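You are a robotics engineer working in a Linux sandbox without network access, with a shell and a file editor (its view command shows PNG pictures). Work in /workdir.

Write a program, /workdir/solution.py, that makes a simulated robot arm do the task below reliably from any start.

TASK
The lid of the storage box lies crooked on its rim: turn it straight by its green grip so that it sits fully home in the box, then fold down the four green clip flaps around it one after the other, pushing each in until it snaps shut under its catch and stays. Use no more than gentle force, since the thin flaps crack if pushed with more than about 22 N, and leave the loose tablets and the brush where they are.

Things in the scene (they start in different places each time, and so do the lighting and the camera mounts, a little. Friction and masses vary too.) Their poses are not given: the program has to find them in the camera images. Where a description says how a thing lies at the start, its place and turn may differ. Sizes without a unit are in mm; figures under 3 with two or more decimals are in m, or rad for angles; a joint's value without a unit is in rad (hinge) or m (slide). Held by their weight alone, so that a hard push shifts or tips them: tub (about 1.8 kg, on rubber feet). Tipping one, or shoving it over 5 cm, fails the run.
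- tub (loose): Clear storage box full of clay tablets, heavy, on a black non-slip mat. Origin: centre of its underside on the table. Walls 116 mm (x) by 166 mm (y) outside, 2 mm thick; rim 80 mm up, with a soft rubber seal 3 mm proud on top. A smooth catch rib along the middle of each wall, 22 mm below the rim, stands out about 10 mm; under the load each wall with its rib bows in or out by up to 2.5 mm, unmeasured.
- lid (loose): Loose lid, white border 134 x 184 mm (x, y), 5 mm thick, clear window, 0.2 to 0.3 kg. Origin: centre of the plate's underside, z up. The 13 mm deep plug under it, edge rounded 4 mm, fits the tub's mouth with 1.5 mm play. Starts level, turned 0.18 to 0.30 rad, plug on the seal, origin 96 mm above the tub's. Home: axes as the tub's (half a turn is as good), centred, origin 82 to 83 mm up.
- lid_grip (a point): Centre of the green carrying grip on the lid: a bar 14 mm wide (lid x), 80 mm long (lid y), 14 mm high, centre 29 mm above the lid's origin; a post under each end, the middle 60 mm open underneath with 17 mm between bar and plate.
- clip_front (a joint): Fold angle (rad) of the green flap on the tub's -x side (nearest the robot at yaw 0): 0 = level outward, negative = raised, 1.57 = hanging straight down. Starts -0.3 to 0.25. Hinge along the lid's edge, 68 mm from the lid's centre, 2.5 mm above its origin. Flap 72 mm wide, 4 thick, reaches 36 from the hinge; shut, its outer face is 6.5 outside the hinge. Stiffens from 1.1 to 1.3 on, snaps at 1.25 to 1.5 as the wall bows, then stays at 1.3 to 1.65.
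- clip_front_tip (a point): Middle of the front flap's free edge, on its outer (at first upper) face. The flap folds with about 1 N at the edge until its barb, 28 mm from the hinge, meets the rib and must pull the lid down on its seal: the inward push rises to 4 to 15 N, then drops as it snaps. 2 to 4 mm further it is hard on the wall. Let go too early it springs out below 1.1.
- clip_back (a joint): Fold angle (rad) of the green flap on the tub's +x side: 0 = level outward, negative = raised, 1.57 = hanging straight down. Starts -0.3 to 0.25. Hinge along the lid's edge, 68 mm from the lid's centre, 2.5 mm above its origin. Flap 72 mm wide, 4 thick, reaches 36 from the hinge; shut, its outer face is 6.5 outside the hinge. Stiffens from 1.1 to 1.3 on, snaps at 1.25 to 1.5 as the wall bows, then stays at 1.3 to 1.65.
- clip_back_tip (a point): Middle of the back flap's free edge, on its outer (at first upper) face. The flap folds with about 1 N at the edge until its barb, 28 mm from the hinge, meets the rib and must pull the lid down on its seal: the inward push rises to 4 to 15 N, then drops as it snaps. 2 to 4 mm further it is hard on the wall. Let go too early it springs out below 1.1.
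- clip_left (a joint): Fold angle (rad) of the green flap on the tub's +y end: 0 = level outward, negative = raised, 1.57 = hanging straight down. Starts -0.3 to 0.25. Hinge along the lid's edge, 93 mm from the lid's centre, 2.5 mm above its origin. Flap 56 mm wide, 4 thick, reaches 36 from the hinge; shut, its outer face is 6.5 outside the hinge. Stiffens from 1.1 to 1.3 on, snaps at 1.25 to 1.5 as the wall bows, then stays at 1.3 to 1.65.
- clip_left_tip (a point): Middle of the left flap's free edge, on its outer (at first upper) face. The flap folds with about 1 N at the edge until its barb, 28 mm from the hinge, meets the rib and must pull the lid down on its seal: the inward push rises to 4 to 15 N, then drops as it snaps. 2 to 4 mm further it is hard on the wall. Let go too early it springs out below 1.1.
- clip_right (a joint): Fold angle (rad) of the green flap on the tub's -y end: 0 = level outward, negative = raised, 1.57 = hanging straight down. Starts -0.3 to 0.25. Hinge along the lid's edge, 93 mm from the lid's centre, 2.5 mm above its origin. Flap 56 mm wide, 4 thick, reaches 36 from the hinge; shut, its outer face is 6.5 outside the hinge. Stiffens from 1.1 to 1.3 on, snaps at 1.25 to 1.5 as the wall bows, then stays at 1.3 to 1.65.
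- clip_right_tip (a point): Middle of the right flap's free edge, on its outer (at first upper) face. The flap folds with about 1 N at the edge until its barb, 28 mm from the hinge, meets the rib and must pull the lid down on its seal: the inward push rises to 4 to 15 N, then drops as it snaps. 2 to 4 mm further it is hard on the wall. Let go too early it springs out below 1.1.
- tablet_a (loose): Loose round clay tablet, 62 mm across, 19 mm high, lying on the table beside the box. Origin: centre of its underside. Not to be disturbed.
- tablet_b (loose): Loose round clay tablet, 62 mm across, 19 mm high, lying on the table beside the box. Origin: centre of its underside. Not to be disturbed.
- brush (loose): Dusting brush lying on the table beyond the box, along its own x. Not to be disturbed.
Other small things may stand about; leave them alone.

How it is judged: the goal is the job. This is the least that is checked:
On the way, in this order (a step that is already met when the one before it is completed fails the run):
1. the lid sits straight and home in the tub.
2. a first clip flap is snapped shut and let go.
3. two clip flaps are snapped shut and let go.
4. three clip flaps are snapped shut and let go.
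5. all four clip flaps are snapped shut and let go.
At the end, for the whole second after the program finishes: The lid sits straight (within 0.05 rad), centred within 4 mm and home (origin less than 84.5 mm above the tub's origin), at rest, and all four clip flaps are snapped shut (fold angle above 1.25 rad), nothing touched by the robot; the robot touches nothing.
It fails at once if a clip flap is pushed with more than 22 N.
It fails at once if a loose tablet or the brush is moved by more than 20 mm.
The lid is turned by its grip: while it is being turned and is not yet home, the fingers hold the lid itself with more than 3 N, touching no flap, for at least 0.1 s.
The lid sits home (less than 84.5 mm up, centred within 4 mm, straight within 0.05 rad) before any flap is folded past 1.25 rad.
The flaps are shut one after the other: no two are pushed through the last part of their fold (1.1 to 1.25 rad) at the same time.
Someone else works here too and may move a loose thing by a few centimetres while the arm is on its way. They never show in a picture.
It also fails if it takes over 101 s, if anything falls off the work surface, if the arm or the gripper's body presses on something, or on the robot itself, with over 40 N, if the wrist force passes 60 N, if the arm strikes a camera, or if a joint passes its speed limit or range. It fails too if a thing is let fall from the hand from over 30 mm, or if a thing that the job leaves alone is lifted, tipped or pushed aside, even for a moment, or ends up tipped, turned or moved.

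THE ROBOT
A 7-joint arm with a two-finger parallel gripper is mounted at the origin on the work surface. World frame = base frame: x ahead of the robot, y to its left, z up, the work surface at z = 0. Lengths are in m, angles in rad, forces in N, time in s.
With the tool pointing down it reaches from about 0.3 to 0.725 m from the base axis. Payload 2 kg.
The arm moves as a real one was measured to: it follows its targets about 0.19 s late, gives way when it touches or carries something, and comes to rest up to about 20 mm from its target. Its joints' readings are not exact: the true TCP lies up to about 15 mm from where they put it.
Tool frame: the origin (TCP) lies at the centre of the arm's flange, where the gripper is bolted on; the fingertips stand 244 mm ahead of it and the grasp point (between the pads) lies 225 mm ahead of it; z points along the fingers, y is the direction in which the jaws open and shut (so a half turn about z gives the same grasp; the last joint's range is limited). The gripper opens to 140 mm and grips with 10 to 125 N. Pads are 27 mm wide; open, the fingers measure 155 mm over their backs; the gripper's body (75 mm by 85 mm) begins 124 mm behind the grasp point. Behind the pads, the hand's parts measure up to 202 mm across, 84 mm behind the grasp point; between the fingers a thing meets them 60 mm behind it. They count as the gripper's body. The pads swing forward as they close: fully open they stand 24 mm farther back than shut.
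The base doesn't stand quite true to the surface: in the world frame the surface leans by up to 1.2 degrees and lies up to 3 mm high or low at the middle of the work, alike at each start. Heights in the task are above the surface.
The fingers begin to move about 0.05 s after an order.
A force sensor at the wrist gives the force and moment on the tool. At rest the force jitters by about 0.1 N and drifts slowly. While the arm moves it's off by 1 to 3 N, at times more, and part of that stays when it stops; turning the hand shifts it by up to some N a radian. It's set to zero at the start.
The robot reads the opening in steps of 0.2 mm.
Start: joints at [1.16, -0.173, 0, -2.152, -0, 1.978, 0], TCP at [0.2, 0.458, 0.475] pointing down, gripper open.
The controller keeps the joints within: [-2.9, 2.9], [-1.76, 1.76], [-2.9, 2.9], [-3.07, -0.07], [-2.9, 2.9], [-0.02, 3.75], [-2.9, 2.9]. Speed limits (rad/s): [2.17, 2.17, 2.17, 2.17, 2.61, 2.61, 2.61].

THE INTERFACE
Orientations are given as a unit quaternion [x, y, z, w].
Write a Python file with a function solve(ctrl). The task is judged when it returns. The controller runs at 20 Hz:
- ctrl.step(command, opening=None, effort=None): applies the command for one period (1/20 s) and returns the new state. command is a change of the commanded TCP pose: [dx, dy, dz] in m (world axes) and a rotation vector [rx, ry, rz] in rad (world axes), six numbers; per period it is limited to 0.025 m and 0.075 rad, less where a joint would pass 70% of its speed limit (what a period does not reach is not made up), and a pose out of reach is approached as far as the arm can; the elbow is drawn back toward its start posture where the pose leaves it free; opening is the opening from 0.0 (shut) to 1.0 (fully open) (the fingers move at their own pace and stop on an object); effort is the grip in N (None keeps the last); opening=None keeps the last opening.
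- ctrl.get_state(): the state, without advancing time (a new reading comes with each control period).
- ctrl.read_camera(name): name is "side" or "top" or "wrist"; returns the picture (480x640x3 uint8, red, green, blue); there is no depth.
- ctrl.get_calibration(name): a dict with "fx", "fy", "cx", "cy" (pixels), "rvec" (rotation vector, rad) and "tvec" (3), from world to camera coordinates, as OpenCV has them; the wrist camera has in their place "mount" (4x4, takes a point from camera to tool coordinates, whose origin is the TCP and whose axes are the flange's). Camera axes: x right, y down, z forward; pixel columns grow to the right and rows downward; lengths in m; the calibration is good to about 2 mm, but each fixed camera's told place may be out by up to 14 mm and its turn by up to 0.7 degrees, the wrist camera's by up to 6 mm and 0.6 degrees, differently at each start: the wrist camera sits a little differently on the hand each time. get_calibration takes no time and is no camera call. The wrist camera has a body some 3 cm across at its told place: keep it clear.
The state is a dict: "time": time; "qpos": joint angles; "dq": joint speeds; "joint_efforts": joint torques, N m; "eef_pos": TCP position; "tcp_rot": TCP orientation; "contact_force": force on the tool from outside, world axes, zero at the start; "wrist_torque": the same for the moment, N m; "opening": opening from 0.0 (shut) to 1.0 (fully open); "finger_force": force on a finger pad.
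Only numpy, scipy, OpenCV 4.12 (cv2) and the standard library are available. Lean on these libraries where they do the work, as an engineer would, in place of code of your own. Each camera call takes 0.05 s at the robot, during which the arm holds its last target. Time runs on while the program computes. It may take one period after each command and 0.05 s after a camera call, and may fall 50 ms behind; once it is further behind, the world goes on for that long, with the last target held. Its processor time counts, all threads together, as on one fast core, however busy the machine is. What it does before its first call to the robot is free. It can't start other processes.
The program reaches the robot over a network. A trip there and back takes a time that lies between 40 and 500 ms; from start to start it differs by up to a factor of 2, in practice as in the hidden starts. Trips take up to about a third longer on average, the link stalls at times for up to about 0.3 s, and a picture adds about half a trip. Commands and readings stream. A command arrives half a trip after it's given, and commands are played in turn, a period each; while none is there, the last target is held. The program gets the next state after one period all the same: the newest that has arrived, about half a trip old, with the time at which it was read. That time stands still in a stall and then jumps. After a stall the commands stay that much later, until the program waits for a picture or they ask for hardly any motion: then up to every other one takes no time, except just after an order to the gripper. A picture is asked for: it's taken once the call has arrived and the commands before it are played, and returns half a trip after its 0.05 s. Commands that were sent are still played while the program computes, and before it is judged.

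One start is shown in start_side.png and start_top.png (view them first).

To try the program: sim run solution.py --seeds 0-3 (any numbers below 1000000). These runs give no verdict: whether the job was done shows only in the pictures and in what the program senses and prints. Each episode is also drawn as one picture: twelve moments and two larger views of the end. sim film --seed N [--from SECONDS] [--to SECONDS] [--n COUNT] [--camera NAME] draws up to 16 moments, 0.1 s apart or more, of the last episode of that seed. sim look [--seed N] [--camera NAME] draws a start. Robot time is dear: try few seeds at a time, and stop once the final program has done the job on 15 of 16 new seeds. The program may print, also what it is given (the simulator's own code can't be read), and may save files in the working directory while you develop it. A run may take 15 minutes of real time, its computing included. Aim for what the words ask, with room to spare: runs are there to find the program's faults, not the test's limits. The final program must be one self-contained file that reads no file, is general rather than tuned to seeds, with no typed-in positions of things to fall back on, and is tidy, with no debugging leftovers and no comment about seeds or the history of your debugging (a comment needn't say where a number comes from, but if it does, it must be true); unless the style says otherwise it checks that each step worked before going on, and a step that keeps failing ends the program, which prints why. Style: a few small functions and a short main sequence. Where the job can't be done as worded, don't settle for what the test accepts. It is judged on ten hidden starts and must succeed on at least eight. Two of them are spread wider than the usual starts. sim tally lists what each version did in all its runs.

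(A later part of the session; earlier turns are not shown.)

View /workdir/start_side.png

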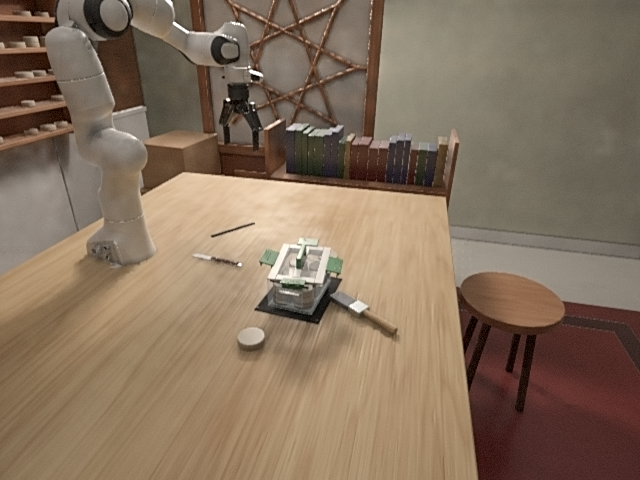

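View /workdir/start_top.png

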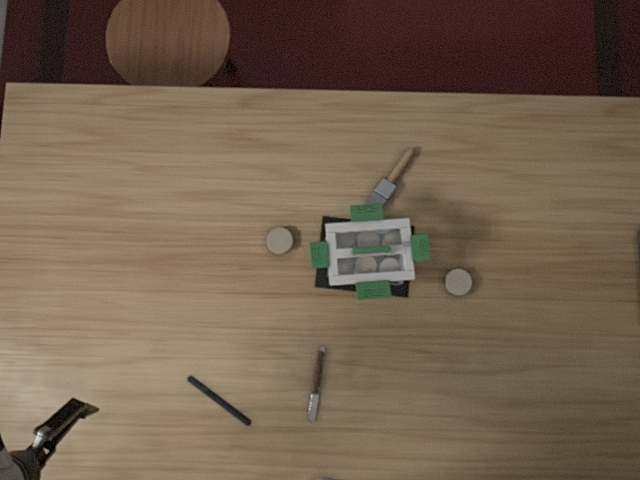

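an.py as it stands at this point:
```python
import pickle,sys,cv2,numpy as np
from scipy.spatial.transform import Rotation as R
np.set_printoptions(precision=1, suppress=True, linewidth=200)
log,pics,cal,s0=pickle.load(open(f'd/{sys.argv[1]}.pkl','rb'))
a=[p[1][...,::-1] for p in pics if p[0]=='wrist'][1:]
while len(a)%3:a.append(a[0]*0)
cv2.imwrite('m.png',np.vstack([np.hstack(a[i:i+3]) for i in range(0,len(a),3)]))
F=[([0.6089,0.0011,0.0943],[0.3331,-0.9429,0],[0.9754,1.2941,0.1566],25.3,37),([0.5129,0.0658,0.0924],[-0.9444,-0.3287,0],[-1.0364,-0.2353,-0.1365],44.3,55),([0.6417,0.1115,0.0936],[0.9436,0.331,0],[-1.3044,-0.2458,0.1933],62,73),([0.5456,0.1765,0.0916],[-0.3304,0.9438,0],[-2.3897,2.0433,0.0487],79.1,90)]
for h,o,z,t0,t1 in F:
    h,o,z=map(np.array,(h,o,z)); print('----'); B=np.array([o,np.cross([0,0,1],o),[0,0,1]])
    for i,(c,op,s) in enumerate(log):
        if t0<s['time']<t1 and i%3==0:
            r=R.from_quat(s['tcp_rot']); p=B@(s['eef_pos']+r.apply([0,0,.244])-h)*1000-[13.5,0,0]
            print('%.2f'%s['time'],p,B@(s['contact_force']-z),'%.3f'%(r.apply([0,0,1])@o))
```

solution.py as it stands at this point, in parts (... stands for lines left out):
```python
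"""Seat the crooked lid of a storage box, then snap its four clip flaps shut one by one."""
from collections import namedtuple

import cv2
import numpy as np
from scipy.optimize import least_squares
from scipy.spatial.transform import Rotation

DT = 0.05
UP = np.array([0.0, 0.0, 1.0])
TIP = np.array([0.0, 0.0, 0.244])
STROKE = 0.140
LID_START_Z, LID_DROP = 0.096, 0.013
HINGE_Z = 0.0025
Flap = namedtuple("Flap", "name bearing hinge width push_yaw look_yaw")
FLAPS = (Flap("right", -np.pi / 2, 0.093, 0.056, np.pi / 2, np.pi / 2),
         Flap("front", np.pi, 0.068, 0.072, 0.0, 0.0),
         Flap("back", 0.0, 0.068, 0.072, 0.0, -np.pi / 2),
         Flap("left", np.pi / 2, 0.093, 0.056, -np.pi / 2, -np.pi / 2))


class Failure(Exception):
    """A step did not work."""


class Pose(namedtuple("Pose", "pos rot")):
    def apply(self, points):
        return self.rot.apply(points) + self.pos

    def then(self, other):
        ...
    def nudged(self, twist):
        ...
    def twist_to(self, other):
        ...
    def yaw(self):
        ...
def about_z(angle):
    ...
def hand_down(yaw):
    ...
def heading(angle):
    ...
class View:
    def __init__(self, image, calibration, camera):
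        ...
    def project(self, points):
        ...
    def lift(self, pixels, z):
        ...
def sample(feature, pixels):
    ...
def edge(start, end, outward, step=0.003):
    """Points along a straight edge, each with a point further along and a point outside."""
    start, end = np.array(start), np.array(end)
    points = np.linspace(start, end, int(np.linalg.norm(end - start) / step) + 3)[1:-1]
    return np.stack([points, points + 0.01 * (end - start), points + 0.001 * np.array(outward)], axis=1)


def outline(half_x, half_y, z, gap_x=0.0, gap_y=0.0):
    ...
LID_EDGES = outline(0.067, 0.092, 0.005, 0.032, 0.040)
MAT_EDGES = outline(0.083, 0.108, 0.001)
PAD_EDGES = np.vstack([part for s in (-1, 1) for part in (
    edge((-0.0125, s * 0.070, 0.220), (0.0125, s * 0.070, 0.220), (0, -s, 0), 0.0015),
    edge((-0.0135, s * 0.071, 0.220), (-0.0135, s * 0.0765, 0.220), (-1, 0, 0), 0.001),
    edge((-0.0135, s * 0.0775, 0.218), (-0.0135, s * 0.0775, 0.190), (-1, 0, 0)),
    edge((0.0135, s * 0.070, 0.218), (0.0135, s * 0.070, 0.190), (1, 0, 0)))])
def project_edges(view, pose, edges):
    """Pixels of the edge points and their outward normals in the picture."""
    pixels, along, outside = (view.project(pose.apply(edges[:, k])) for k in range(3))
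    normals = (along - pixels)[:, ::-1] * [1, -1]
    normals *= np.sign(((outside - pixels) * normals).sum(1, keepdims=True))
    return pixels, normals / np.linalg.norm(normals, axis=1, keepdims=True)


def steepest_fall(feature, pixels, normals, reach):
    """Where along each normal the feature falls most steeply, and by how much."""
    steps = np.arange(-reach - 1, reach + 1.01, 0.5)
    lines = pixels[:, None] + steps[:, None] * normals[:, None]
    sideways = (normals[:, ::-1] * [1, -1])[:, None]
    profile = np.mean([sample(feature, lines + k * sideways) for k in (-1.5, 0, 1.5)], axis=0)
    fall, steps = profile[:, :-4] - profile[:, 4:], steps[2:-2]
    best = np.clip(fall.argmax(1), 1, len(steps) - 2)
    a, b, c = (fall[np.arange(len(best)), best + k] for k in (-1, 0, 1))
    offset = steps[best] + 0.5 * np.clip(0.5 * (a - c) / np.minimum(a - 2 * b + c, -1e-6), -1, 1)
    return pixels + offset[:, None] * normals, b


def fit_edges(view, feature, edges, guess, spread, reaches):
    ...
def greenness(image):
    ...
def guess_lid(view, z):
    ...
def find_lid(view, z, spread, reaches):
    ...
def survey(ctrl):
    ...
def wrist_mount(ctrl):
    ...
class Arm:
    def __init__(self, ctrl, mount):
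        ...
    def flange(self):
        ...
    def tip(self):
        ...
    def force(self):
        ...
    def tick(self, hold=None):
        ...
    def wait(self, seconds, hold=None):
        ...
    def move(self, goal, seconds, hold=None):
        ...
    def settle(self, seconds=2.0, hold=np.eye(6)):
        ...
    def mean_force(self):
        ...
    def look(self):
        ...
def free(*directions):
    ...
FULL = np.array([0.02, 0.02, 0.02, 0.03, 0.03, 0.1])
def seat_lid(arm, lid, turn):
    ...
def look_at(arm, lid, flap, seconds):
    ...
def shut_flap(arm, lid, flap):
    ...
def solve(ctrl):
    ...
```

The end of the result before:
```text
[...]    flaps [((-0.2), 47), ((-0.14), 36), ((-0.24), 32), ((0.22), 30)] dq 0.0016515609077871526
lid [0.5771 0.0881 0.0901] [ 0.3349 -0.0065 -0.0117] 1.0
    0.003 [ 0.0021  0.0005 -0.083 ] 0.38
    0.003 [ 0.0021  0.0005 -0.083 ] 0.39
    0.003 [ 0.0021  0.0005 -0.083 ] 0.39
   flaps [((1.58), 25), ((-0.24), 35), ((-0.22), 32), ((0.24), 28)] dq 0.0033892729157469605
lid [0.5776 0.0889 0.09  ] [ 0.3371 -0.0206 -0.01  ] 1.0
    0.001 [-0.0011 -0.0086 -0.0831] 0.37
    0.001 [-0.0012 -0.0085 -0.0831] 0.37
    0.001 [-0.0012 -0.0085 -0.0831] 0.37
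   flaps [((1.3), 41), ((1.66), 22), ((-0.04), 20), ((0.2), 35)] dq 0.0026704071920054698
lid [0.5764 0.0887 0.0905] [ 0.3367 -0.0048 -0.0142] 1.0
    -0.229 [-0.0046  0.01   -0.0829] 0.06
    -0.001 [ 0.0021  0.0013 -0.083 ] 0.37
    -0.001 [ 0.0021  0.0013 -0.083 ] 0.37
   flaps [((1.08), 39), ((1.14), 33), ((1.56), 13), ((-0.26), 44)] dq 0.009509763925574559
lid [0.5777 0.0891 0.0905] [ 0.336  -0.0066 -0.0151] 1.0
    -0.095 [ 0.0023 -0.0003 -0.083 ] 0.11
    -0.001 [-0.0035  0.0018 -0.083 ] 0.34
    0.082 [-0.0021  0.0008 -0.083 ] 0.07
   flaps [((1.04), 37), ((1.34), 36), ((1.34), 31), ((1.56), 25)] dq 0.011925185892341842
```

```bash
cd /workdir; python3 -c "
import cv2,numpy as np,pickle
log,pics,cal,s0=pickle.load(open('d/a6dc.pkl','rb'))
Z=lambda im,f:cv2.resize(np.ascontiguousarray(im[...,::-1]),None,fx=f,fy=f,interpolation=cv2.INTER_CUBIC)
a=[pics[5][1][70:130,270:410],pics[6][1][95:155,255:395],np.rot90(pics[7][1][185:325,335:395]),pics[8][1][75:135,240:380]]
cv2.imwrite('m.png',np.vstack([np.hstack([Z(x,6) for x in a[:2]]),np.hstack([Z(x,6) for x in a[2:]])]))
"
```

View /workdir/m.png

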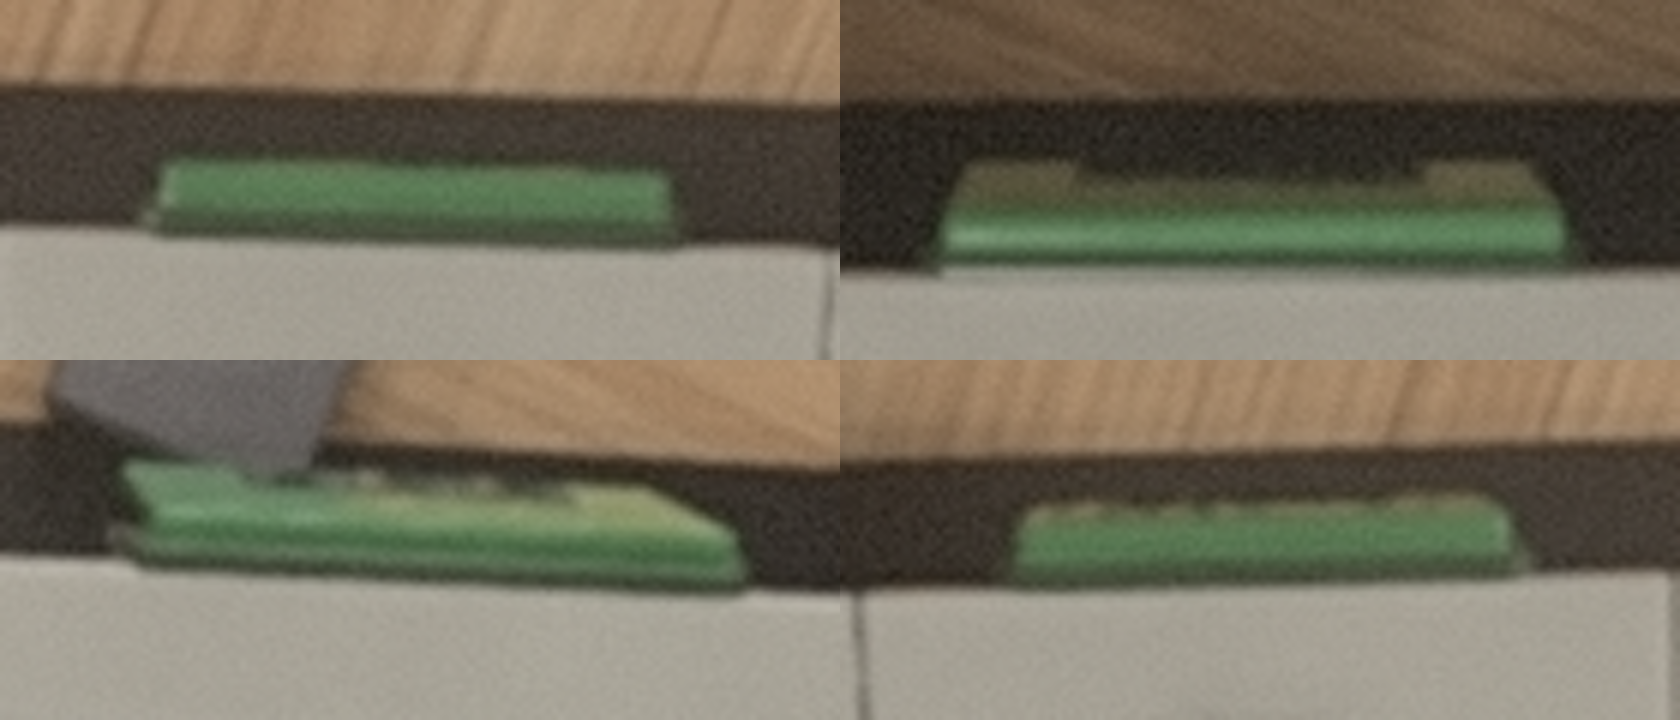

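```bash
cd /workdir; cat > solution.py <<'E'
"""Seat the crooked lid of a storage box, then snap its four clip flaps shut one by one.

The top camera tells roughly where the box is and how far the lid is turned against the
mat that the tub stands square on. The wrist camera, calibrated on the finger pads,
measures the lid before every step and checks the result after it.
"""
from collections import namedtuple

import cv2
import numpy as np
from scipy.optimize import least_squares
from scipy.spatial.transform import Rotation

DT = 0.05
UP = np.array([0.0, 0.0, 1.0])
TRIES = 3

# Hand, in the tool frame (m).
TIP = np.array([0.0, 0.0, 0.244])
OPEN_TIP = np.array([0.0, 0.0, 0.220])
STROKE = 0.140
PAD_HALF_WIDTH = 0.0135
GRIP_EFFORT = 40.0
GRIP_CLEARANCE = 0.35  # opening that clears the lid's grip and stays inside its border

# Box (m). Bearings and hand yaws are relative to the lid's x axis.
CROOKED_Z, LID_DROP = 0.096, 0.013
HINGE_Z, FLAP_REACH, FLAP_FACE = 0.0025, 0.036, 0.0065
SHUT_ANGLE = 1.2  # a shut flap stays above 1.3 rad, an unlatched one springs out below 1.1
Flap = namedtuple("Flap", "name bearing hinge width push_yaw look_yaw")
FLAPS = (Flap("right", -np.pi / 2, 0.093, 0.056, np.pi / 2, np.pi / 2),
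         Flap("front", np.pi, 0.068, 0.072, 0.0, 0.0),
         Flap("back", 0.0, 0.068, 0.072, 0.0, -np.pi / 2),
         Flap("left", np.pi / 2, 0.093, 0.056, -np.pi / 2, -np.pi / 2))

# Forces (N).
SEAT_FORCE = 6.0
BUMP_FORCE = 8.0
PUSH_LIMITS = (15.5, 17.5, 17.5)  # per try; the flaps crack at 22


class Failure(Exception):
    """A step did not work."""


# ---------------------------------------------------------------- geometry

class Pose(namedtuple("Pose", "pos rot")):
    def apply(self, points):
        return self.rot.apply(points) + self.pos

    def then(self, other):
        return Pose(self.apply(other.pos), self.rot * other.rot)

    def nudged(self, twist):
        return Pose(self.pos + twist[:3], Rotation.from_rotvec(twist[3:]) * self.rot)

    def shifted(self, offset):
        return Pose(self.pos + offset, self.rot)

    def twist_to(self, other):
        return np.r_[other.pos - self.pos, (other.rot * self.rot.inv()).as_rotvec()]

    @property
    def yaw(self):
        x = self.rot.apply([1, 0, 0])
        return np.arctan2(x[1], x[0])


def about_z(angle):
    return Rotation.from_rotvec(angle * UP)


def heading(angle):
    return np.array([np.cos(angle), np.sin(angle), 0.0])


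def hand_down(yaw):
    return about_z(yaw) * Rotation.from_rotvec([np.pi, 0, 0])


def leaning(toward, angle):
    return Rotation.from_rotvec(angle * np.cross(UP, toward))


def edge(start, end, outward, step=0.003):
    """Points along a straight edge, each with a point further along and a point outside."""
    start, end = np.array(start), np.array(end)
    points = np.linspace(start, end, int(np.linalg.norm(end - start) / step) + 3)[1:-1]
    return np.stack([points, points + 0.01 * (end - start), points + 0.001 * np.array(outward)], axis=1)


def outline(half_x, half_y, z, gap_x=0.0, gap_y=0.0):
    """Edges of a level rectangle, with a gap left in the middle of each side."""
    return np.vstack([part for sx in (-1, 1) for sy in (-1, 1) for part in (
        edge((sx * half_x, sy * gap_y, z), (sx * half_x, sy * half_y, z), (sx, 0, 0)),
        edge((sx * gap_x, sy * half_y, z), (sx * half_x, sy * half_y, z), (0, sy, 0)))])


LID_EDGES = outline(0.067, 0.092, 0.005, 0.032, 0.040)
MAT_EDGES = outline(0.083, 0.108, 0.001)
PAD_EDGES = np.vstack([part for s in (-1, 1) for part in (  # of the open fingers, from OPEN_TIP
    edge((-0.0125, s * 0.070, 0), (0.0125, s * 0.070, 0), (0, -s, 0), 0.0015),
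    edge((-0.0135, s * 0.071, 0), (-0.0135, s * 0.0765, 0), (-1, 0, 0), 0.001),
    edge((-0.0135, s * 0.0775, -0.002), (-0.0135, s * 0.0775, -0.030), (-1, 0, 0)),
    edge((0.0135, s * 0.070, -0.002), (0.0135, s * 0.070, -0.030), (1, 0, 0)))])


# ---------------------------------------------------------------- vision

class View:
    """A picture together with the camera that took it."""

    def __init__(self, image, calibration, camera):
        self.image, self.camera = image, camera
        self.focal = np.array([calibration["fx"], calibration["fy"]])
        self.centre = np.array([calibration["cx"], calibration["cy"]])

    def project(self, points):
        local = self.camera.rot.apply(points - self.camera.pos, inverse=True)
        return local[:, :2] / local[:, 2:] * self.focal + self.centre

    def lift(self, pixels, z):
        rays = self.camera.rot.apply(np.c_[(pixels - self.centre) / self.focal, np.ones(len(pixels))])
        return self.camera.pos + rays * (z - self.camera.pos[2]) / rays[:, 2:]

    def greenness(self):
        return cv2.GaussianBlur(self.image.astype(np.float32) @ np.float32([-0.5, 1, -0.5]), (0, 0), 0.8)

    def whiteness(self):
        return self.image.min(axis=2).astype(np.float32)

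    def darkness(self):
        return -self.image.max(axis=2).astype(np.float32)


def sample(feature, pixels):
    grid = pixels.astype(np.float32)
    return cv2.remap(feature, grid[..., 0], grid[..., 1], cv2.INTER_LINEAR, borderMode=cv2.BORDER_REPLICATE)


def project_edges(view, pose, edges):
    """Pixels of the edge points and their outward normals in the picture."""
    pixels, along, outside = (view.project(pose.apply(edges[:, k])) for k in range(3))
    normals = (along - pixels)[:, ::-1] * [1, -1]
    normals *= np.sign(((outside - pixels) * normals).sum(1, keepdims=True))
    return pixels, normals / np.linalg.norm(normals, axis=1, keepdims=True)


def steepest_fall(feature, pixels, normals, reach):
    """Where along each normal the feature falls most steeply, and by how much."""
    steps = np.arange(-reach - 1, reach + 1.01, 0.5)
    lines = pixels[:, None] + steps[:, None] * normals[:, None]
    sideways = (normals[:, ::-1] * [1, -1])[:, None]
    profile = np.mean([sample(feature, lines + k * sideways) for k in (-1.5, 0, 1.5)], axis=0)
    fall, steps = profile[:, :-4] - profile[:, 4:], steps[2:-2]
    best = np.clip(fall.argmax(1), 1, len(steps) - 2)
    a, b, c = (fall[np.arange(len(best)), best + k] for k in (-1, 0, 1))
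    offset = steps[best] + 0.5 * np.clip(0.5 * (a - c) / np.minimum(a - 2 * b + c, -1e-6), -1, 1)
    return pixels + offset[:, None] * normals, b


def fit_edges(view, feature, edges, guess, spread, reaches):
    """Fit a pose to the picture; returns the share of edge points that agree, and the pose.

    spread is the expected error of the guess (a twist), reaches the search range per pass.
    """
    def misfit(x):
        shown = view.project(guess.nudged(x * spread).apply(edges[:, 0]))
        return ((shown - found) * normals).sum(1)[contrast > 10]

    x = np.zeros(6)
    for reach in reaches:
        pixels, normals = project_edges(view, guess.nudged(x * spread), edges)
        found, contrast = steepest_fall(feature, pixels, normals, reach)
        x = least_squares(lambda x: np.r_[misfit(x), x], x, loss="cauchy",
                          f_scale=max(0.5, reach / 5), max_nfev=12).x
    return np.sum(np.abs(misfit(x)) < 1.0) / len(edges), guess.nudged(x * spread)


def guess_lid(view, z):
    """Lid poses suggested by the green patches that look most like its grip."""
    mask = cv2.morphologyEx((view.greenness() > 22).astype(np.uint8), cv2.MORPH_CLOSE, np.ones((3, 3)))
    _, labels, stats, _ = cv2.connectedComponentsWithStats(mask)
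    found = []
    for label in np.flatnonzero(stats[1:, cv2.CC_STAT_AREA] > 40) + 1:
        points = view.lift(np.argwhere(labels == label)[:, ::-1], z + 0.034)[:, :2]
        variance, axes = np.linalg.eigh(np.cov(points.T))
        misfit = np.abs(np.sqrt(12 * np.abs(variance)) - [0.014, 0.080]).sum()
        found.append((misfit, Pose(np.r_[points.mean(0), z], about_z(np.arctan(-axes[0, 1] / axes[1, 1])))))
    return [pose for _, pose in sorted(found, key=lambda f: f[0])[:3]]


def find_lid(view, guesses, spread, reaches):
    """The best fit of the lid's white border, or None."""
    whiteness, best, lid = view.whiteness(), 0.55, None
    for guess in guesses:
        support, pose = fit_edges(view, whiteness, LID_EDGES, guess, spread, reaches)
        print("DBG lid", pose.pos, pose.rot.as_euler("zyx"), round(support, 2))
        if support > best:
            best, lid = support, pose
        if best > 0.85:
            break
    return lid


def flap_angle(view, lid, flap):
    """The fold angle that puts the flap's free edge where the green ends."""
    out = heading(flap.bearing)
    angles = np.arange(-0.5, 1.7, 0.02)[:, None]
    tips = (flap.hinge * out + HINGE_Z * UP
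            + FLAP_REACH * (np.cos(angles) * out - np.sin(angles) * UP)
            + FLAP_FACE * (np.sin(angles) * out + np.cos(angles) * UP))
    across = np.linspace(-0.42, 0.42, 15)[:, None] * flap.width * np.cross(UP, out)
    points = (tips[:, None] + across).reshape(-1, 3)
    green = view.greenness()
    inner, outer = (sample(green, view.project(lid.apply(points + k * out)).reshape(len(angles), -1, 2))
                    for k in (-0.0015, 0.0015))
    fall = (inner - outer).mean(axis=1)
    print("DBG flap", flap.name, angles[fall.argmax(), 0].round(2), fall.max().round(), inner.mean(1)[60::4].round())
    return angles[fall.argmax(), 0]


def survey(ctrl):
    """From the top camera: the lid's rough pose and the turn that makes it straight."""
    calibration = ctrl.get_calibration("top")
    rot = Rotation.from_rotvec(np.ravel(calibration["rvec"])).inv()
    camera = Pose(-rot.apply(np.ravel(calibration["tvec"])), rot)
    level = np.array([0.02, 0.02, 0.02, 0, 0, 0.1])
    for _ in range(TRIES):
        view = View(ctrl.read_camera("top"), calibration, camera)
        lid = find_lid(view, guess_lid(view, CROOKED_Z), level, (5, 3, 2))
        if lid is None:
            continue
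        darkness = np.maximum(view.darkness(), 0.6 * np.median(view.darkness()))
        guesses = [Pose(lid.pos - CROOKED_Z * UP, lid.rot * about_z(turn)) for turn in (-0.24, 0.24)]
        fits = [fit_edges(view, darkness, MAT_EDGES, guess, level, (5, 3, 2)) for guess in guesses]
        print("DBG mat", [(round(float(f[1].yaw - lid.yaw), 3), round(float(f[0]), 2), f[1].pos - lid.pos) for f in fits])
        support, mat = max(fits, key=lambda fit: fit[0])
        if support > 0.2:
            return Pose(view.lift(view.project(lid.pos[None]), CROOKED_Z)[0], lid.rot), mat.yaw - lid.yaw
    raise Failure("the top camera does not show the lid and the mat")


def wrist_mount(ctrl):
    """The wrist camera's pose on the hand, corrected so that the open pads show where they are."""
    calibration = ctrl.get_calibration("wrist")
    told = np.array(calibration["mount"])
    camera = Pose(told[:3, 3], Rotation.from_matrix(told[:3, :3]))
    spread = np.array([0.01, 0.01, 0.01, 0.003, 0.003, 0.01])
    for _ in range(TRIES):
        view = View(ctrl.read_camera("wrist"), calibration, camera)
        support, pads = fit_edges(view, view.darkness(), PAD_EDGES, Pose(OPEN_TIP, Rotation.identity()),
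                                  spread, (20, 10, 4, 2))
        print("DBG pads", pads.pos - OPEN_TIP, pads.rot.as_rotvec(), support)
        if support > 0.3:
            return Pose(OPEN_TIP - pads.rot.inv().apply(pads.pos), pads.rot.inv()).then(camera)
    raise Failure("the wrist camera does not show the finger pads")


# ---------------------------------------------------------------- arm

class Arm:
    """Steers the point where the shut fingertips are.

    The arm is soft and sticks short of its target, so a slowly integrated trim is added to
    the goal. A `hold` matrix selects the part of the pose error that is integrated.
    """

    def __init__(self, ctrl, mount):
        self.ctrl, self.mount = ctrl, mount
        self.state = ctrl.get_state()
        self.sent, self.goal = self.flange, self.tip
        self.trim = np.zeros(6)
        self.opening = 1.0
        self.zero = np.zeros(3)

    @property
    def flange(self):
        return Pose(np.array(self.state["eef_pos"]), Rotation.from_quat(self.state["tcp_rot"]))

    @property
    def tip(self):
        return self.flange.then(Pose(TIP, Rotation.identity()))

    @property
    def force(self):
        return np.array(self.state["contact_force"]) - self.zero

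    def tick(self, hold=None):
        if hold is not None:
            self.trim = self.trim + 1.8 * DT * hold @ self.tip.twist_to(self.goal)
        target = self.goal.nudged(self.trim).then(Pose(-TIP, Rotation.identity()))
        self.state = self.ctrl.step(self.sent.twist_to(target), opening=self.opening, effort=GRIP_EFFORT)
        self.sent = target

    def wait(self, seconds):
        for _ in range(round(seconds / DT)):
            self.tick()

    def move(self, goal, seconds, hold=None, trim=None, guard=np.inf):
        """Glide to the goal (and to `trim`, if given); False if the force passed `guard` first."""
        start, twist = self.goal, self.goal.twist_to(goal)
        seconds = max(seconds, np.linalg.norm(twist[:3]) / 0.22, np.linalg.norm(twist[3:]) / 0.85)
        shares = np.linspace(0, 1, round(seconds / DT) + 1)
        shares = shares ** 2 * (3 - 2 * shares)
        trim_change = 0.0 if trim is None else trim - self.trim
        for share, increase in zip(shares[1:], np.diff(shares)):
            self.goal = start.nudged(twist * share)
            self.trim = self.trim + trim_change * increase
            self.tick(hold)
            if np.linalg.norm(self.force) > guard:
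                return False
        return True

    def settle(self, hold, tolerance, seconds):
        """Trim until the held part of the pose is within the tolerance, or the time is up."""
        self.wait(0.35)
        for _ in range(round(seconds / DT)):
            error = hold @ self.tip.twist_to(self.goal)
            if np.linalg.norm(error[:3]) < tolerance and np.linalg.norm(error[3:]) < 10 * tolerance:
                break
            self.tick(hold)
        print("DBG settled", round(self.state["time"], 2), self.tip.twist_to(self.goal))

    def tare(self):
        readings = []
        for _ in range(4):
            self.tick()
            readings.append(self.state["contact_force"])
        self.zero = np.mean(readings, axis=0)

    def look(self):
        self.wait(0.4)
        image = self.ctrl.read_camera("wrist")
        self.state = self.ctrl.get_state()
        return View(image, self.ctrl.get_calibration("wrist"), self.flange.then(self.mount))


def hold_except(*directions):
    """Holds the whole pose except for travel along the given perpendicular directions."""
    hold = np.eye(6)
    for direction in directions:
        hold[:3, :3] -= np.outer(direction, direction)
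    return hold


# ---------------------------------------------------------------- the job

def measure_lid(arm, expected):
    """The wrist camera's picture and the lid's pose in it."""
    spread = np.array([0.02, 0.02, 0.02, 0.03, 0.03, 0.1])
    for _ in range(TRIES):
        view = arm.look()
        lid = find_lid(view, [expected] + guess_lid(view, expected.pos[2]), spread, (12, 6, 3, 2))
        if lid is not None:
            return view, lid
    raise Failure("the wrist camera does not show the lid")


def inspect(arm, lid, flap):
    """Look at the lid with the hand leaning so that the camera is out beyond the flap."""
    out, hand = heading(lid.yaw + flap.bearing), hand_down(lid.yaw + flap.look_yaw)
    camera = 0.12 * UP + hand.apply(arm.mount.pos - TIP)
    lean = leaning(out, (flap.hinge + 0.035 - camera @ out) / camera[2])
    arm.opening = 1.0
    arm.move(Pose(lid.pos + lean.apply(0.12 * UP), lean * hand), 0.9)
    return measure_lid(arm, lid)


def hover(arm, lid):
    """Bring the open hand just over the grip, following the lid if it has been moved."""
    arm.opening = 1.0
    for _ in range(TRIES):
        arm.move(Pose(lid.pos + 0.055 * UP, hand_down(lid.yaw + np.pi / 2)), 0.9)
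        arm.settle(hold_except(), 0.002, 0.8)
        before, (_, lid) = lid, measure_lid(arm, lid)
        if np.linalg.norm(lid.pos - before.pos) < 0.005:
            return lid
    raise Failure("the lid does not stay in one place")


def let_go(arm):
    """Ease off, open the fingers and rise clear of the grip."""
    arm.move(arm.tip, 0.4, trim=np.zeros(6))
    arm.opening = GRIP_CLEARANCE
    arm.wait(0.4)
    arm.move(arm.goal.shifted(0.05 * UP), 0.6)


def grasp_grip(arm, lid):
    """Close the fingers on the grip; False if they met something else or nothing."""
    arm.opening = GRIP_CLEARANCE
    arm.tare()
    goal = Pose(lid.pos + 0.016 * UP, hand_down(lid.yaw + np.pi / 2))
    if not arm.move(goal, 1.2, hold_except(UP), guard=BUMP_FORCE):
        return False
    arm.settle(hold_except(), 0.0015, 1.5)
    arm.tare()
    arm.opening = 0.0
    arm.wait(0.8)
    print("DBG grip", arm.state["opening"] * STROKE, arm.state["finger_force"], arm.force, arm.tip.twist_to(arm.goal))
    return 0.009 < arm.state["opening"] * STROKE < 0.018 and arm.state["finger_force"] > 10


def turn_and_press(arm, lid, home):
    """Turn the held lid over its home and press it down lightly."""
    start = arm.tip.pos[2]
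    goal = Pose(np.r_[home.pos[:2], arm.goal.pos[2]], about_z(home.yaw - lid.yaw) * arm.goal.rot)
    arm.move(goal, 1.5, np.diag([1, 1, 0, 1, 1, 0]), guard=2 * BUMP_FORCE)
    arm.settle(hold_except(UP), 0.0015, 1.5)
    print("DBG turned", arm.tip.pos[2] - start, arm.force)
    while arm.force[2] < SEAT_FORCE and arm.goal.pos[2] > start - 0.05:
        arm.goal = arm.goal.shifted(-0.02 * DT * UP)
        arm.tick()
    arm.wait(0.3)
    print("DBG pressed", arm.state["time"], arm.tip.pos[2] - start, arm.force, arm.tip.twist_to(arm.goal))


def is_home(lid, home):
    error = home.twist_to(lid)
    print("DBG home", error)
    return error[2] < 0.003 and np.linalg.norm(error[3:5]) < 0.035 and abs(error[5]) < 0.05


def seat_lid(arm, lid, turn):
    """Turn the lid straight by its grip until it is seen to sit home; returns its pose."""
    lid = hover(arm, lid)
    home = Pose(lid.pos - LID_DROP * UP, lid.rot * about_z(turn))
    for _ in range(TRIES):
        if grasp_grip(arm, lid):
            turn_and_press(arm, lid, home)
        let_go(arm)
        _, lid = inspect(arm, home, FLAPS[0])
        if is_home(lid, home):
            return lid
        lid = hover(arm, lid)
    raise Failure("the lid does not go home")


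def push_in(arm, out, limit):
    """Push inward and a little down until the flap snaps or the force reaches the limit."""
    floor, history, snapped = arm.goal.pos[2] - 0.004, [], False
    for _ in range(round(9.0 / DT)):
        now, depth, push = arm.state["time"], -arm.tip.pos @ out, arm.force @ out
        history.append((now, depth, push))
        _, earlier_depth, earlier_push = next((h for h in reversed(history) if h[0] < now - 0.18), history[0])
        snapped = snapped or (earlier_push > 3.0 and depth - earlier_depth > 0.003)
        if (snapped and push > 5.0) or np.linalg.norm(arm.force) > limit:
            break
        speed = np.interp(push, (2.0, 3.0, 9.0, 12.0), (0.022, 0.015, 0.013, 0.008))
        arm.goal = arm.goal.shifted(-speed * DT * out)
        if push > 2.0 and arm.tip.pos[2] > floor:
            arm.trim[2] -= 0.003 * DT * (0.2 * push - arm.force[2])
            arm.tick(hold_except(out, UP))
        else:
            arm.tick(hold_except(out))
    print("DBG pushed", round(now, 2), snapped, arm.force, push)


def fold_flap(arm, lid, flap, limit):
    """Fold the flap down and push it in with the side of the shut fingers, then rise clear."""
    out = heading(lid.yaw + flap.bearing)
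    hinge = lid.apply(flap.hinge * heading(flap.bearing) + HINGE_Z * UP)
    hand = leaning(out, 0.06) * hand_down(lid.yaw + flap.push_yaw)

    def fingers_at(outward, height):
        return Pose(hinge + (outward + PAD_HALF_WIDTH) * out + height * UP, hand)

    arm.opening = 0.0
    arm.move(fingers_at(0.023, 0.04), 1.2)
    arm.settle(hold_except(UP), 0.003, 0.8)
    arm.tare()
    print("DBG fold", flap.name, [arm.state["time"], hinge.round(4).tolist(), out.round(4).tolist(), arm.zero.round(2).tolist()])
    trim = arm.trim
    if arm.move(fingers_at(0.026, -0.041), 1.6, hold_except(UP), guard=BUMP_FORCE):
        arm.settle(hold_except(out), 0.004, 0.8)
        trim = arm.trim.copy()
        push_in(arm, out, limit)
    arm.move(fingers_at(0.036, -0.035), 0.7, trim=trim)
    arm.move(fingers_at(0.036, 0.06), 0.8)


def shut_flap(arm, lid, flap):
    """Push the flap until it is seen to stay shut; returns the lid's pose."""
    for limit in PUSH_LIMITS:
        fold_flap(arm, lid, flap, limit)
        view, lid = inspect(arm, lid, flap)
        if flap_angle(view, lid, flap) > SHUT_ANGLE:
            return lid
    raise Failure(f"the {flap.name} flap does not stay shut")


def solve(ctrl):
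    try:
        lid, turn = survey(ctrl)
        arm = Arm(ctrl, wrist_mount(ctrl))
        _, lid = inspect(arm, lid, FLAPS[0])
        lid = seat_lid(arm, lid, turn)
        for flap in FLAPS:
            lid = shut_flap(arm, lid, flap)
        print("done: the lid is home and all four flaps are shut")
    except Failure as failure:
        print(f"stopped: {failure}")
E
python3 - <<'E'
s=open('harness.txt').read()
s=s.replace("    try: _solve(r)\n    finally: _pk","    r.read_camera('side')\n    try: _solve(r); r.read_camera('side')\n    finally: _pk")
open('harness.txt','w').write(s)
E
cat > an.py <<'E'
import pickle,sys,re,cv2,numpy as np
from scipy.spatial.transform import Rotation as R
np.set_printoptions(precision=1, suppress=True, linewidth=200)
txt=open(sys.argv[1]).read(); verbose=len(sys.argv)>2
for blk in txt.split('tag ')[1:]:
    tag=blk[:4]; log,pics,cal,s0=pickle.load(open(f'd/{tag}.pkl','rb')); print('=====',tag)
    a=[p[1][...,::-1] for p in pics]
    while len(a)%4:a.append(a[0]*0)
    cv2.imwrite(f'd/{tag}.png',cv2.resize(np.vstack([np.hstack(a[i:i+4]) for i in range(0,len(a),4)]),None,fx=.75,fy=.75,interpolation=cv2.INTER_AREA))
    for name,arg,t1,sn in re.findall(r'fold (\w+) (\[.*\])\n(?:.*settled.*\n)?.*pushed ([\d.]+) (\w+)',blk):
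        t0,h,o,z=eval(arg); t1=float(t1); h,o,z=map(np.array,(h,o,z)); B=np.array([o,np.cross([0,0,1],o),[0,0,1]]); rows=[]
        for c,op,s in log:
            if t0<s['time']<t1+1.6:
                r=R.from_quat(s['tcp_rot']); rows.append(np.r_[s['time'],B@(s['eef_pos']+r.apply([0,0,.244])-h)*1000-[13.5,0,0],B@(s['contact_force']-z),100*r.apply([0,0,1])@o])
        A=np.array(rows); n=np.linalg.norm(A[:,4:7],axis=1); k=A[:,1].argmin()
        j=np.where(A[:-4,4]>2.5,A[:-4,1]-A[4:,1],0); i=j.argmax()
        print(f'{name:6s}{sn:6s}dur {t1-t0:.1f} peak {n.max():.1f} jump {j[i]:.1f} at',A[i,1:7],'end',A[k,1:4],'zmin %.1f'%A[:,3].min(),'dfold %.1f'%A[np.argmax(A[:,3]<-30),1])
        if verbose and sys.argv[2] in(tag,tag+name):
            for r in A[A[:,3]<-25][::2]: print('    %.2f'%r[0],r[1:])
E
cat solution.py harness.txt > dev.py; sim run dev.py --seeds 0,2,3 > r.txt; cat r.txt; python3 an.py r.txt
```

```text
seed 0: ran (73.53 s, 0.06 s of it while the program computed)
  peaks (forces smoothed over 0.04 s; joint_speed as a share of its limit): {'wrist_N': 11.58, 'joint_speed': 0.55}
  printed:
    tag 3b6e
    DBG lid [ 0.5557 -0.1374  0.1086] [-0.1303  0.     -0.    ] 1.0
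    DBG mat [(-0.263, 0.46, array([-0.0046, -0.0035, -0.0999])), (0.231, 0.06, array([-0.0082, -0.004 , -0.105 ]))]
    DBG pads [ 0.0029 -0.0013 -0.0033] [ 0.0001 -0.0004 -0.0032] 0.5697674418604651
    DBG lid [ 0.5537 -0.1502  0.102 ] [-0.1409 -0.0049 -0.0093] 0.98
    DBG settled 6.67 [-0.0011  0.0004  0.0024 -0.0034 -0.0058 -0.0031]
    DBG lid [ 0.5543 -0.1497  0.1028] [-0.1389 -0.0098 -0.0164] 0.92
    DBG settled 10.59 [ 0.0002  0.      0.0013  0.0009  0.0038 -0.0028]
    DBG grip 0.012084000000000001 42.28832244873047 [-1.0892  0.3803  0.7885] [-0.0028  0.001   0.0004  0.0023  0.0064 -0.0016]
    DBG settled 14.68 [-0.0003  0.0011  0.0012 -0.0015  0.0001  0.0062]
    DBG turned -0.0007353632430542323 [ 0.525   0.5091 -1.751 ]
    DBG pressed 16.625 -0.014216285067261442 [-1.8311  1.0227  9.5582] [ 0.0048  0.0017 -0.0183 -0.0033 -0.0194  0.0046]
    DBG lid [ 0.5492 -0.1533  0.0898] [-0.4097 -0.0054 -0.015 ] 0.99
    DBG home [-0.0051 -0.0036  0.0001  0.0014  0.0043 -0.0081]
    DBG settled 21.85 [-0.0003 -0.0023  0.0005 -0.0099 -0.0049  0.0106]
    DBG fold right [22.05, [0.5122, -0.2386, 0.0934], [-0.3982, -0.9173, 0.0], [-0.16, 0.41, 0.54]]
    DBG settled 24.01 [ 0.0033  0.0034 -0.0017  0.0084 -0.0086 -0.0037]
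    DBG pushed 26.76 True [-3.7295 -8.0803 -0.9528] 8.897182755494695
    DBG lid [ 0.5499 -0.1525  0.0894] [-0.4072 -0.0011 -0.0183] 0.98
    DBG flap right 1.68 12.0 [-3. -3. -2. -2. -2. -1.  0.  1.  7. 13. 17. 19. 27.]
    DBG settled 32.98 [-0.0019  0.0022  0.0044 -0.0012 -0.0036 -0.0118]
    DBG fold front [33.1583, [0.4874, -0.1255, 0.0913], [-0.9183, 0.396, 0.0], [2.07, -2.8, 0.35]]
    DBG settled 35.12 [ 0.0029 -0.0007 -0.0027 -0.0022 -0.0032  0.0005]
    DBG pushed 37.23 True [-6.2567  1.8086  1.8546] 6.461433916302952
    DBG lid [ 0.5501 -0.1518  0.09  ] [-0.4081 -0.0071 -0.0304] 1.0
    DBG flap front 1.66 18.0 [-3. -3. -3. -3. -3. -3. -2. -1. -0.  0.  7. 18. 36.]
    DBG settled 42.31 [-0.0012  0.0021  0.0032  0.0253  0.0096  0.0094]
    DBG fold back [42.5333, [0.6125, -0.1787, 0.0938], [0.918, -0.3966, 0.0], [1.88, -3.13, -0.21]]
    DBG settled 44.48 [-0.0037  0.0017 -0.0003  0.0005  0.0011 -0.0007]
    DBG pushed 46.27 True [ 4.9996 -1.5898 -2.4839] 5.220082334212688
    DBG lid [ 0.5469 -0.1523  0.0898] [-0.41    0.0108 -0.0247] 0.97
    DBG flap back 0.74 23.0 [21. 28. 29. 31. 29. 30. 30. 31. 35. 35. 35. 35. 35.]
    DBG settled 53.35 [-0.0044 -0.0018  0.0058 -0.0151  0.0055 -0.0038]
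    DBG fold back [53.55, [0.6093, -0.1793, 0.0923], [0.9171, -0.3988, 0.0], [1.92, -2.96, -0.09]]
    DBG settled 55.48 [ 0.0025  0.0009  0.0007  0.0035 -0.0038 -0.0029]
    DBG pushed 58.55 True [ 8.6224 -3.4781  0.934 ] 9.294201590188859
    DBG lid [ 0.5481 -0.1529  0.0897] [-0.4107  0.0095 -0.0238] 1.0
    DBG flap back 1.68 18.0 [-3. -3. -3. -3. -3. -2. -1.  1.  7. 12. 15. 18. 35.]
    DBG settled 64.95 [-0.0023  0.0008  0.0061  0.0002 -0.0049 -0.0072]
    DBG fold left [65.15, [0.5852, -0.0676, 0.0898], [0.3993, 0.9168, 0.0], [-1.05, -5.18, 0.09]]
    DBG settled 67.1 [ 0.0014 -0.0005  0.0004  0.0003 -0.0038 -0.    ]
    DBG pushed 68.85 True [-0.1114  8.4591  0.9131] 7.710875373137978
    DBG lid [ 0.5503 -0.1512  0.0904] [-0.4076  0.0029 -0.024 ] 1.0
    DBG flap left 1.46 15.0 [-4. -4. -4. -4. -4. -4. -3. -1.  2. 14. 24. 31. 38.]
    done: the lid is home and all four flaps are shut
seed 2: ran (73.51 s, 0.06 s of it while the program computed)
  peaks (forces smoothed over 0.04 s; joint_speed as a share of its limit): {'wrist_N': 10.54, 'joint_speed': 0.54}
  printed:
    tag b17a
    DBG lid [ 0.589  -0.0656  0.1134] [-0.1452  0.     -0.    ] 1.0
    DBG mat [(-0.181, 0.49, array([-0.0012, -0.0026, -0.0987])), (0.345, 0.05, array([-0.005 ,  0.0042, -0.0978]))]
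    DBG pads [ 0.0039 -0.0013 -0.0009] [ 0.0001 -0.0001  0.0082] 0.5348837209302325
    DBG lid [ 0.5829 -0.078   0.1019] [-0.1561  0.0011 -0.0045] 0.96
    DBG settled 6.52 [-0.0005  0.0001  0.0027 -0.0049 -0.0073 -0.0048]
    DBG lid [ 0.5839 -0.0782  0.1024] [-0.1569 -0.0046 -0.0134] 0.97
    DBG settled 10.52 [ 0.0018 -0.0002  0.0017  0.      0.0017 -0.0035]
    DBG grip 0.012084000000000001 42.078911662101746 [-0.6036 -0.1888  0.7774] [-0.0026  0.0005  0.0007  0.0013  0.006  -0.0021]
    DBG settled 14.47 [-0.001   0.0011  0.0046  0.0001 -0.0007  0.0008]
    DBG turned -0.003910289190270033 [-0.0629  0.0944 -1.8497]
    DBG pressed 16.4167 -0.014404478815604665 [-3.022   0.472  10.2178] [ 0.0019  0.0004 -0.0179 -0.0011 -0.0121  0.0021]
    DBG lid [ 0.5811 -0.0804  0.0896] [-0.3396  0.0094 -0.0109] 0.97
    DBG home [-0.0028 -0.0022  0.0003  0.0025  0.014  -0.0021]
    DBG settled 21.71 [-0.0001 -0.0022  0.0005 -0.0086 -0.006   0.0103]
    DBG fold right [21.9, [0.5501, -0.1681, 0.0934], [-0.3332, -0.9429, 0.0], [0.12, -0.33, 0.01]]
    DBG settled 23.86 [ 0.0014  0.003   0.0007  0.0081 -0.007  -0.0039]
    DBG pushed 26.57 True [-2.7807 -7.0949 -0.2053] 7.616045019214601
    DBG lid [ 0.5809 -0.08    0.0892] [-0.3426  0.0066 -0.0133] 0.98
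    DBG flap right 1.68 17.0 [ 0.  0.  0.  0.  0. -0. -0. -0. -0.  2.  9. 15. 29.]
    DBG settled 32.75 [-0.0023  0.0008  0.0046 -0.0017 -0.0033 -0.0065]
    DBG fold front [32.95, [0.5169, -0.0571, 0.0918], [-0.9419, 0.336, 0.0], [-0.94, -0.42, 0.07]]
    DBG settled 34.95 [ 0.003  -0.0007 -0.0024 -0.0009 -0.0022  0.0095]
    DBG pushed 37.14 True [-6.569   2.1931  0.7653] 6.923976801440491
    DBG lid [ 0.587  -0.0791  0.0898] [-0.3435 -0.0079 -0.0101] 1.0
    DBG flap front 1.36 12.0 [ 1.  1.  1.  1.  1. -0. -0.  2. 12. 18. 21. 23. 32.]
    DBG settled 42.26 [-0.0013  0.0026  0.0034  0.0226  0.0114 -0.0026]
    DBG fold back [42.4583, [0.651, -0.102, 0.093], [0.9416, -0.3367, 0.0], [-0.72, -0.61, 0.34]]
    DBG settled 44.4 [-0.0039  0.0007 -0.0014 -0.0007  0.0012 -0.0007]
    DBG pushed 46.81 True [ 5.3805 -1.497  -3.3636] 5.570356377411141
    DBG lid [ 0.5804 -0.079   0.0886] [-0.3476 -0.0084 -0.0271] 0.98
    DBG flap back 0.74 24.0 [25. 32. 33. 35. 33. 34. 34. 34. 38. 39. 39. 39. 38.]
    DBG settled 53.86 [-0.0028 -0.0037  0.0062 -0.0192  0.0036 -0.0004]
    DBG fold back [54.05, [0.6444, -0.1021, 0.0922], [0.9403, -0.3404, 0.0], [-0.76, -0.4, 0.13]]
    DBG settled 55.86 [ 0.0019  0.0014  0.0001  0.0052 -0.0032 -0.001 ]
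    DBG pushed 58.61 True [ 6.0529 -2.39   -0.5282] 6.504947903258155
    DBG lid [ 0.5815 -0.0799  0.0888] [-0.348  -0.0061 -0.0264] 1.0
    DBG flap back 1.68 22.0 [ 0.  0.  0.  0.  0. -0. -0. -0.  0.  4.  8. 12. 31.]
    DBG settled 64.95 [-0.0026  0.0005  0.0067  0.0015 -0.0067 -0.0158]
    DBG fold left [65.1417, [0.6132, 0.0076, 0.0892], [0.3408, 0.9401, 0.0], [-0.94, 0.37, -0.12]]
    DBG settled 67.09 [ 0.0016  0.0004  0.002   0.0007 -0.0035  0.0003]
    DBG pushed 68.83 True [ 0.1015  7.8959 -0.1786] 7.457824348741558
    DBG lid [ 0.5836 -0.0788  0.0903] [-0.3428 -0.0117 -0.0261] 1.0
    DBG flap left 1.54 13.0 [-0. -0. -0. -0. -0. -0. -1. -0. -0.  3. 14. 25. 35.]
    done: the lid is home and all four flaps are shut
seed 3: ran (71.37 s, 0.19 s of it while the program computed)
  peaks (forces smoothed over 0.04 s; joint_speed as a share of its limit): {'wrist_N': 10.61, 'joint_speed': 0.55}
  printed:
    tag 2baa
    DBG lid [ 0.5837 -0.019   0.1094] [ 0.2592  0.     -0.    ] 0.99
    DBG mat [(-0.193, 0.46, array([ 0.0021, -0.001 , -0.0966])), (0.281, 0.06, array([-0.0157,  0.0019, -0.0938]))]
    DBG pads [-0.0007  0.0001 -0.0044] [-0.0001 -0.0001 -0.0007] 0.5348837209302325
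    DBG lid [ 0.5893 -0.0187  0.102 ] [ 0.245  -0.0031 -0.0013] 0.82
    DBG lid [ 0.5893 -0.0187  0.102 ] [ 0.2451 -0.0031 -0.0013] 0.82
    DBG lid [ 0.5206 -0.0424  0.11  ] [ 0.2271 -0.2429 -0.1317] 0.26
    DBG lid [ 0.6613 -0.0115  0.1103] [ 0.189  -0.0435  0.0841] 0.15
    DBG settled 6.28 [-0.0013 -0.      0.0014 -0.0048 -0.0078 -0.0045]
    DBG lid [ 0.5899 -0.0183  0.1025] [ 0.2432 -0.0151 -0.0089] 0.95
    DBG settled 10.22 [ 0.0016 -0.      0.0026  0.     -0.0002 -0.0003]
    DBG grip 0.012084000000000001 41.946877241134644 [-0.7611  0.0999  0.5528] [ 0.0001 -0.      0.0014  0.0003  0.0027 -0.0011]
    DBG settled 13.12 [-0.0009  0.0012  0.0037  0.0019  0.     -0.0027]
    DBG turned -0.002305772364893821 [ 0.5722 -0.2996 -1.8492]
    DBG pressed 14.9333 -0.014267098971974423 [-3.6081  0.2034  7.9867] [-0.0017 -0.0002 -0.0174 -0.0003 -0.0067  0.0017]
    DBG lid [ 0.5914 -0.0207  0.089 ] [ 0.0431 -0.0063 -0.0083] 0.92
    DBG home [ 0.0015 -0.0024 -0.0005  0.0007  0.0087 -0.0069]
    DBG settled 20.27 [ 0.001  -0.0021  0.0011 -0.0061 -0.0073  0.0101]
    DBG fold right [20.475, [0.5954, -0.1136, 0.0923], [0.0432, -0.9991, 0.0], [-0.68, 0.17, -0.56]]
    DBG settled 22.43 [ 0.0005  0.0021  0.0009  0.0045 -0.004  -0.0018]
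    DBG pushed 25.18 True [ 0.4817 -9.7417 -1.1532] 9.753412103118862
    DBG lid [ 0.5915 -0.0185  0.0886] [ 0.0454 -0.006  -0.013 ] 0.88
    DBG flap right 1.68 18.0 [-0. -0. -0. -0. -0. -0. -0. -0.  0.  2.  8. 14. 29.]
    DBG settled 31.11 [-0.0028  0.0007  0.0047 -0.0023 -0.0015 -0.0147]
    DBG fold front [31.3, [0.5236, -0.0216, 0.0907], [-0.999, -0.0454, 0.0], [0.31, -0.66, -0.28]]
    DBG settled 33.23 [ 0.0017 -0.     -0.0003 -0.0007 -0.0045 -0.0007]
    DBG pushed 35.26 True [-6.6979  0.2904  1.5561] 6.677812289959056
    DBG lid [ 0.5959 -0.0176  0.0897] [ 0.0465 -0.01   -0.0124] 0.98
    DBG flap front 1.68 19.0 [ 0.  0.  0.  0.  0. -0.  0.  0.  3. 12. 15. 17. 32.]
    DBG settled 39.86 [ 0.0003 -0.0026  0.0072 -0.0128  0.0227 -0.0056]
    DBG fold back [40.0667, [0.6638, -0.0144, 0.0929], [0.9989, 0.0466, 0.0], [-0.11, -0.68, -0.39]]
    DBG settled 42.01 [-0.006   0.0005  0.0012  0.0024 -0.0023  0.002 ]
    DBG pushed 44.41 True [ 5.0561  0.3769 -2.5677] 5.068215613423586
    DBG lid [ 0.5903 -0.0179  0.0894] [ 0.0435 -0.0068 -0.0268] 0.99
    DBG flap back 0.74 31.0 [31. 40. 41. 44. 43. 42. 44. 41. 47. 48. 48. 48. 48.]
    DBG settled 51.42 [-0.0041  0.0003  0.0059  0.0137 -0.0004  0.0009]
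    DBG fold back [51.625, [0.6582, -0.0149, 0.0923], [0.999, 0.0437, 0.0], [0.05, -0.48, -0.61]]
    DBG settled 53.57 [ 0.002  -0.0002  0.0019 -0.0007 -0.0032 -0.0067]
    DBG pushed 56.02 True [ 6.3593 -0.0196  0.8181] 6.352384656608517
    DBG lid [ 0.5907 -0.0189  0.0899] [ 0.0421 -0.0037 -0.0275] 1.0
    DBG flap back 1.68 17.0 [-1. -1. -1. -1. -1. -1. -0.  0.  1.  8. 16. 22. 38.]
    DBG settled 62.42 [-0.0031 -0.0012  0.0061 -0.0035 -0.0062 -0.0094]
    DBG fold left [62.625, [0.5868, 0.0741, 0.0898], [-0.0422, 0.9991, 0.0], [-0.69, -0.83, 0.09]]
    DBG settled 64.58 [ 0.0026 -0.0014  0.0004  0.001  -0.0039 -0.003 ]
    DBG pushed 66.47 True [-2.1137  7.785   0.3658] 7.86731619379252
    DBG lid [ 0.5928 -0.0174  0.0901] [ 0.044  -0.0049 -0.0279] 1.0
    DBG flap left 1.52 16.0 [ 0.  0.  0.  0.  0.  0. -0.  0.  0.  7. 22. 34. 41.]
    done: the lid is home and all four flaps are shut
seed 0 drawn, picture: /workdir/pics/film_5_0.png
seed 2 drawn, picture: /workdir/pics/film_5_2.png
seed 3 drawn, picture: /workdir/pics/film_5_3.png
3 run
===== 3b6e
right True  dur 4.7 peak 9.0 jump 5.4 at [ 13.6   0.8 -46.2   6.6   0.2  -1.9] end [  8.2   0.6 -47.4] zmin -47.4 dfold 30.0
front True  dur 4.1 peak 8.6 jump 5.1 at [ 11.9   0.6 -44.6   4.2   0.3  -0.7] end [  6.6   0.3 -45. ] zmin -45.4 dfold 28.6
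back  True  dur 3.7 peak 6.9 jump 4.9 at [ 27.3   0.6 -45.7   3.6  -0.1  -2.2] end [18.5 -1.3 17.2] zmin -47.1 dfold 29.8
back  True  dur 5.0 peak 11.6 jump 6.2 at [ 19.5  -0.4 -45.7  10.2   0.2  -2.1] end [ 13.2  -0.4 -49.5] zmin -49.5 dfold 24.1
left  True  dur 3.7 peak 8.5 jump 5.4 at [ 20.1  -1.6 -44.5   4.9   1.6  -0.5] end [ 14.7  -2.2 -46.2] zmin -46.2 dfold 25.4
===== b17a
right True  dur 4.7 peak 9.5 jump 4.0 at [ 25.5  -0.4 -42.6   2.5   0.   -0.7] end [  4.8   0.1 -46.7] zmin -46.7 dfold 29.2
front True  dur 4.2 peak 7.9 jump 5.3 at [ 14.6   0.5 -46.9   5.6   0.6  -0.8] end [  9.1   0.2 -46.6] zmin -47.7 dfold 28.8
back  True  dur 4.4 peak 8.4 jump 6.8 at [ 23.5   1.1 -42.    3.    0.   -1.9] end [ 10.8   0.3 -43.1] zmin -48.1 dfold 29.3
back  True  dur 4.6 peak 7.8 jump 5.5 at [ 15.6  -0.1 -43.4   7.2   0.4  -2.6] end [ 10.1   0.1 -46.5] zmin -46.5 dfold 24.5
left  True  dur 3.7 peak 7.9 jump 5.0 at [ 16.9  -2.6 -45.3   4.3   1.   -0.6] end [ 11.9  -3.1 -46.4] zmin -46.4 dfold 24.9
===== 2baa
right True  dur 4.7 peak 9.8 jump 5.6 at [  8.8   1.1 -42.7   7.2   1.4  -3. ] end [  3.2   0.9 -43.9] zmin -46.9 dfold 28.3
front True  dur 4.0 peak 7.3 jump 4.9 at [ 12.1  -0.5 -45.7   4.8  -0.2  -0.7] end [  6.9  -0.2 -45.6] zmin -46.5 dfold 28.1
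back  True  dur 4.3 peak 7.5 jump 5.3 at [ 24.6  -0.5 -42.8   3.6  -0.3  -1.5] end [ 12.2  -0.1 -42.2] zmin -47.9 dfold 26.7
back  True  dur 4.4 peak 7.1 jump 5.5 at [ 16.   -0.1 -44.3   6.8  -0.2  -1.8] end [ 10.5  -0.2 -47.6] zmin -47.6 dfold 24.0
left  True  dur 3.8 peak 8.1 jump 5.1 at [ 18.   -0.4 -44.5   5.5   1.5  -2. ] end [ 12.9  -1.7 -45.2] zmin -45.3 dfold 27.4
```

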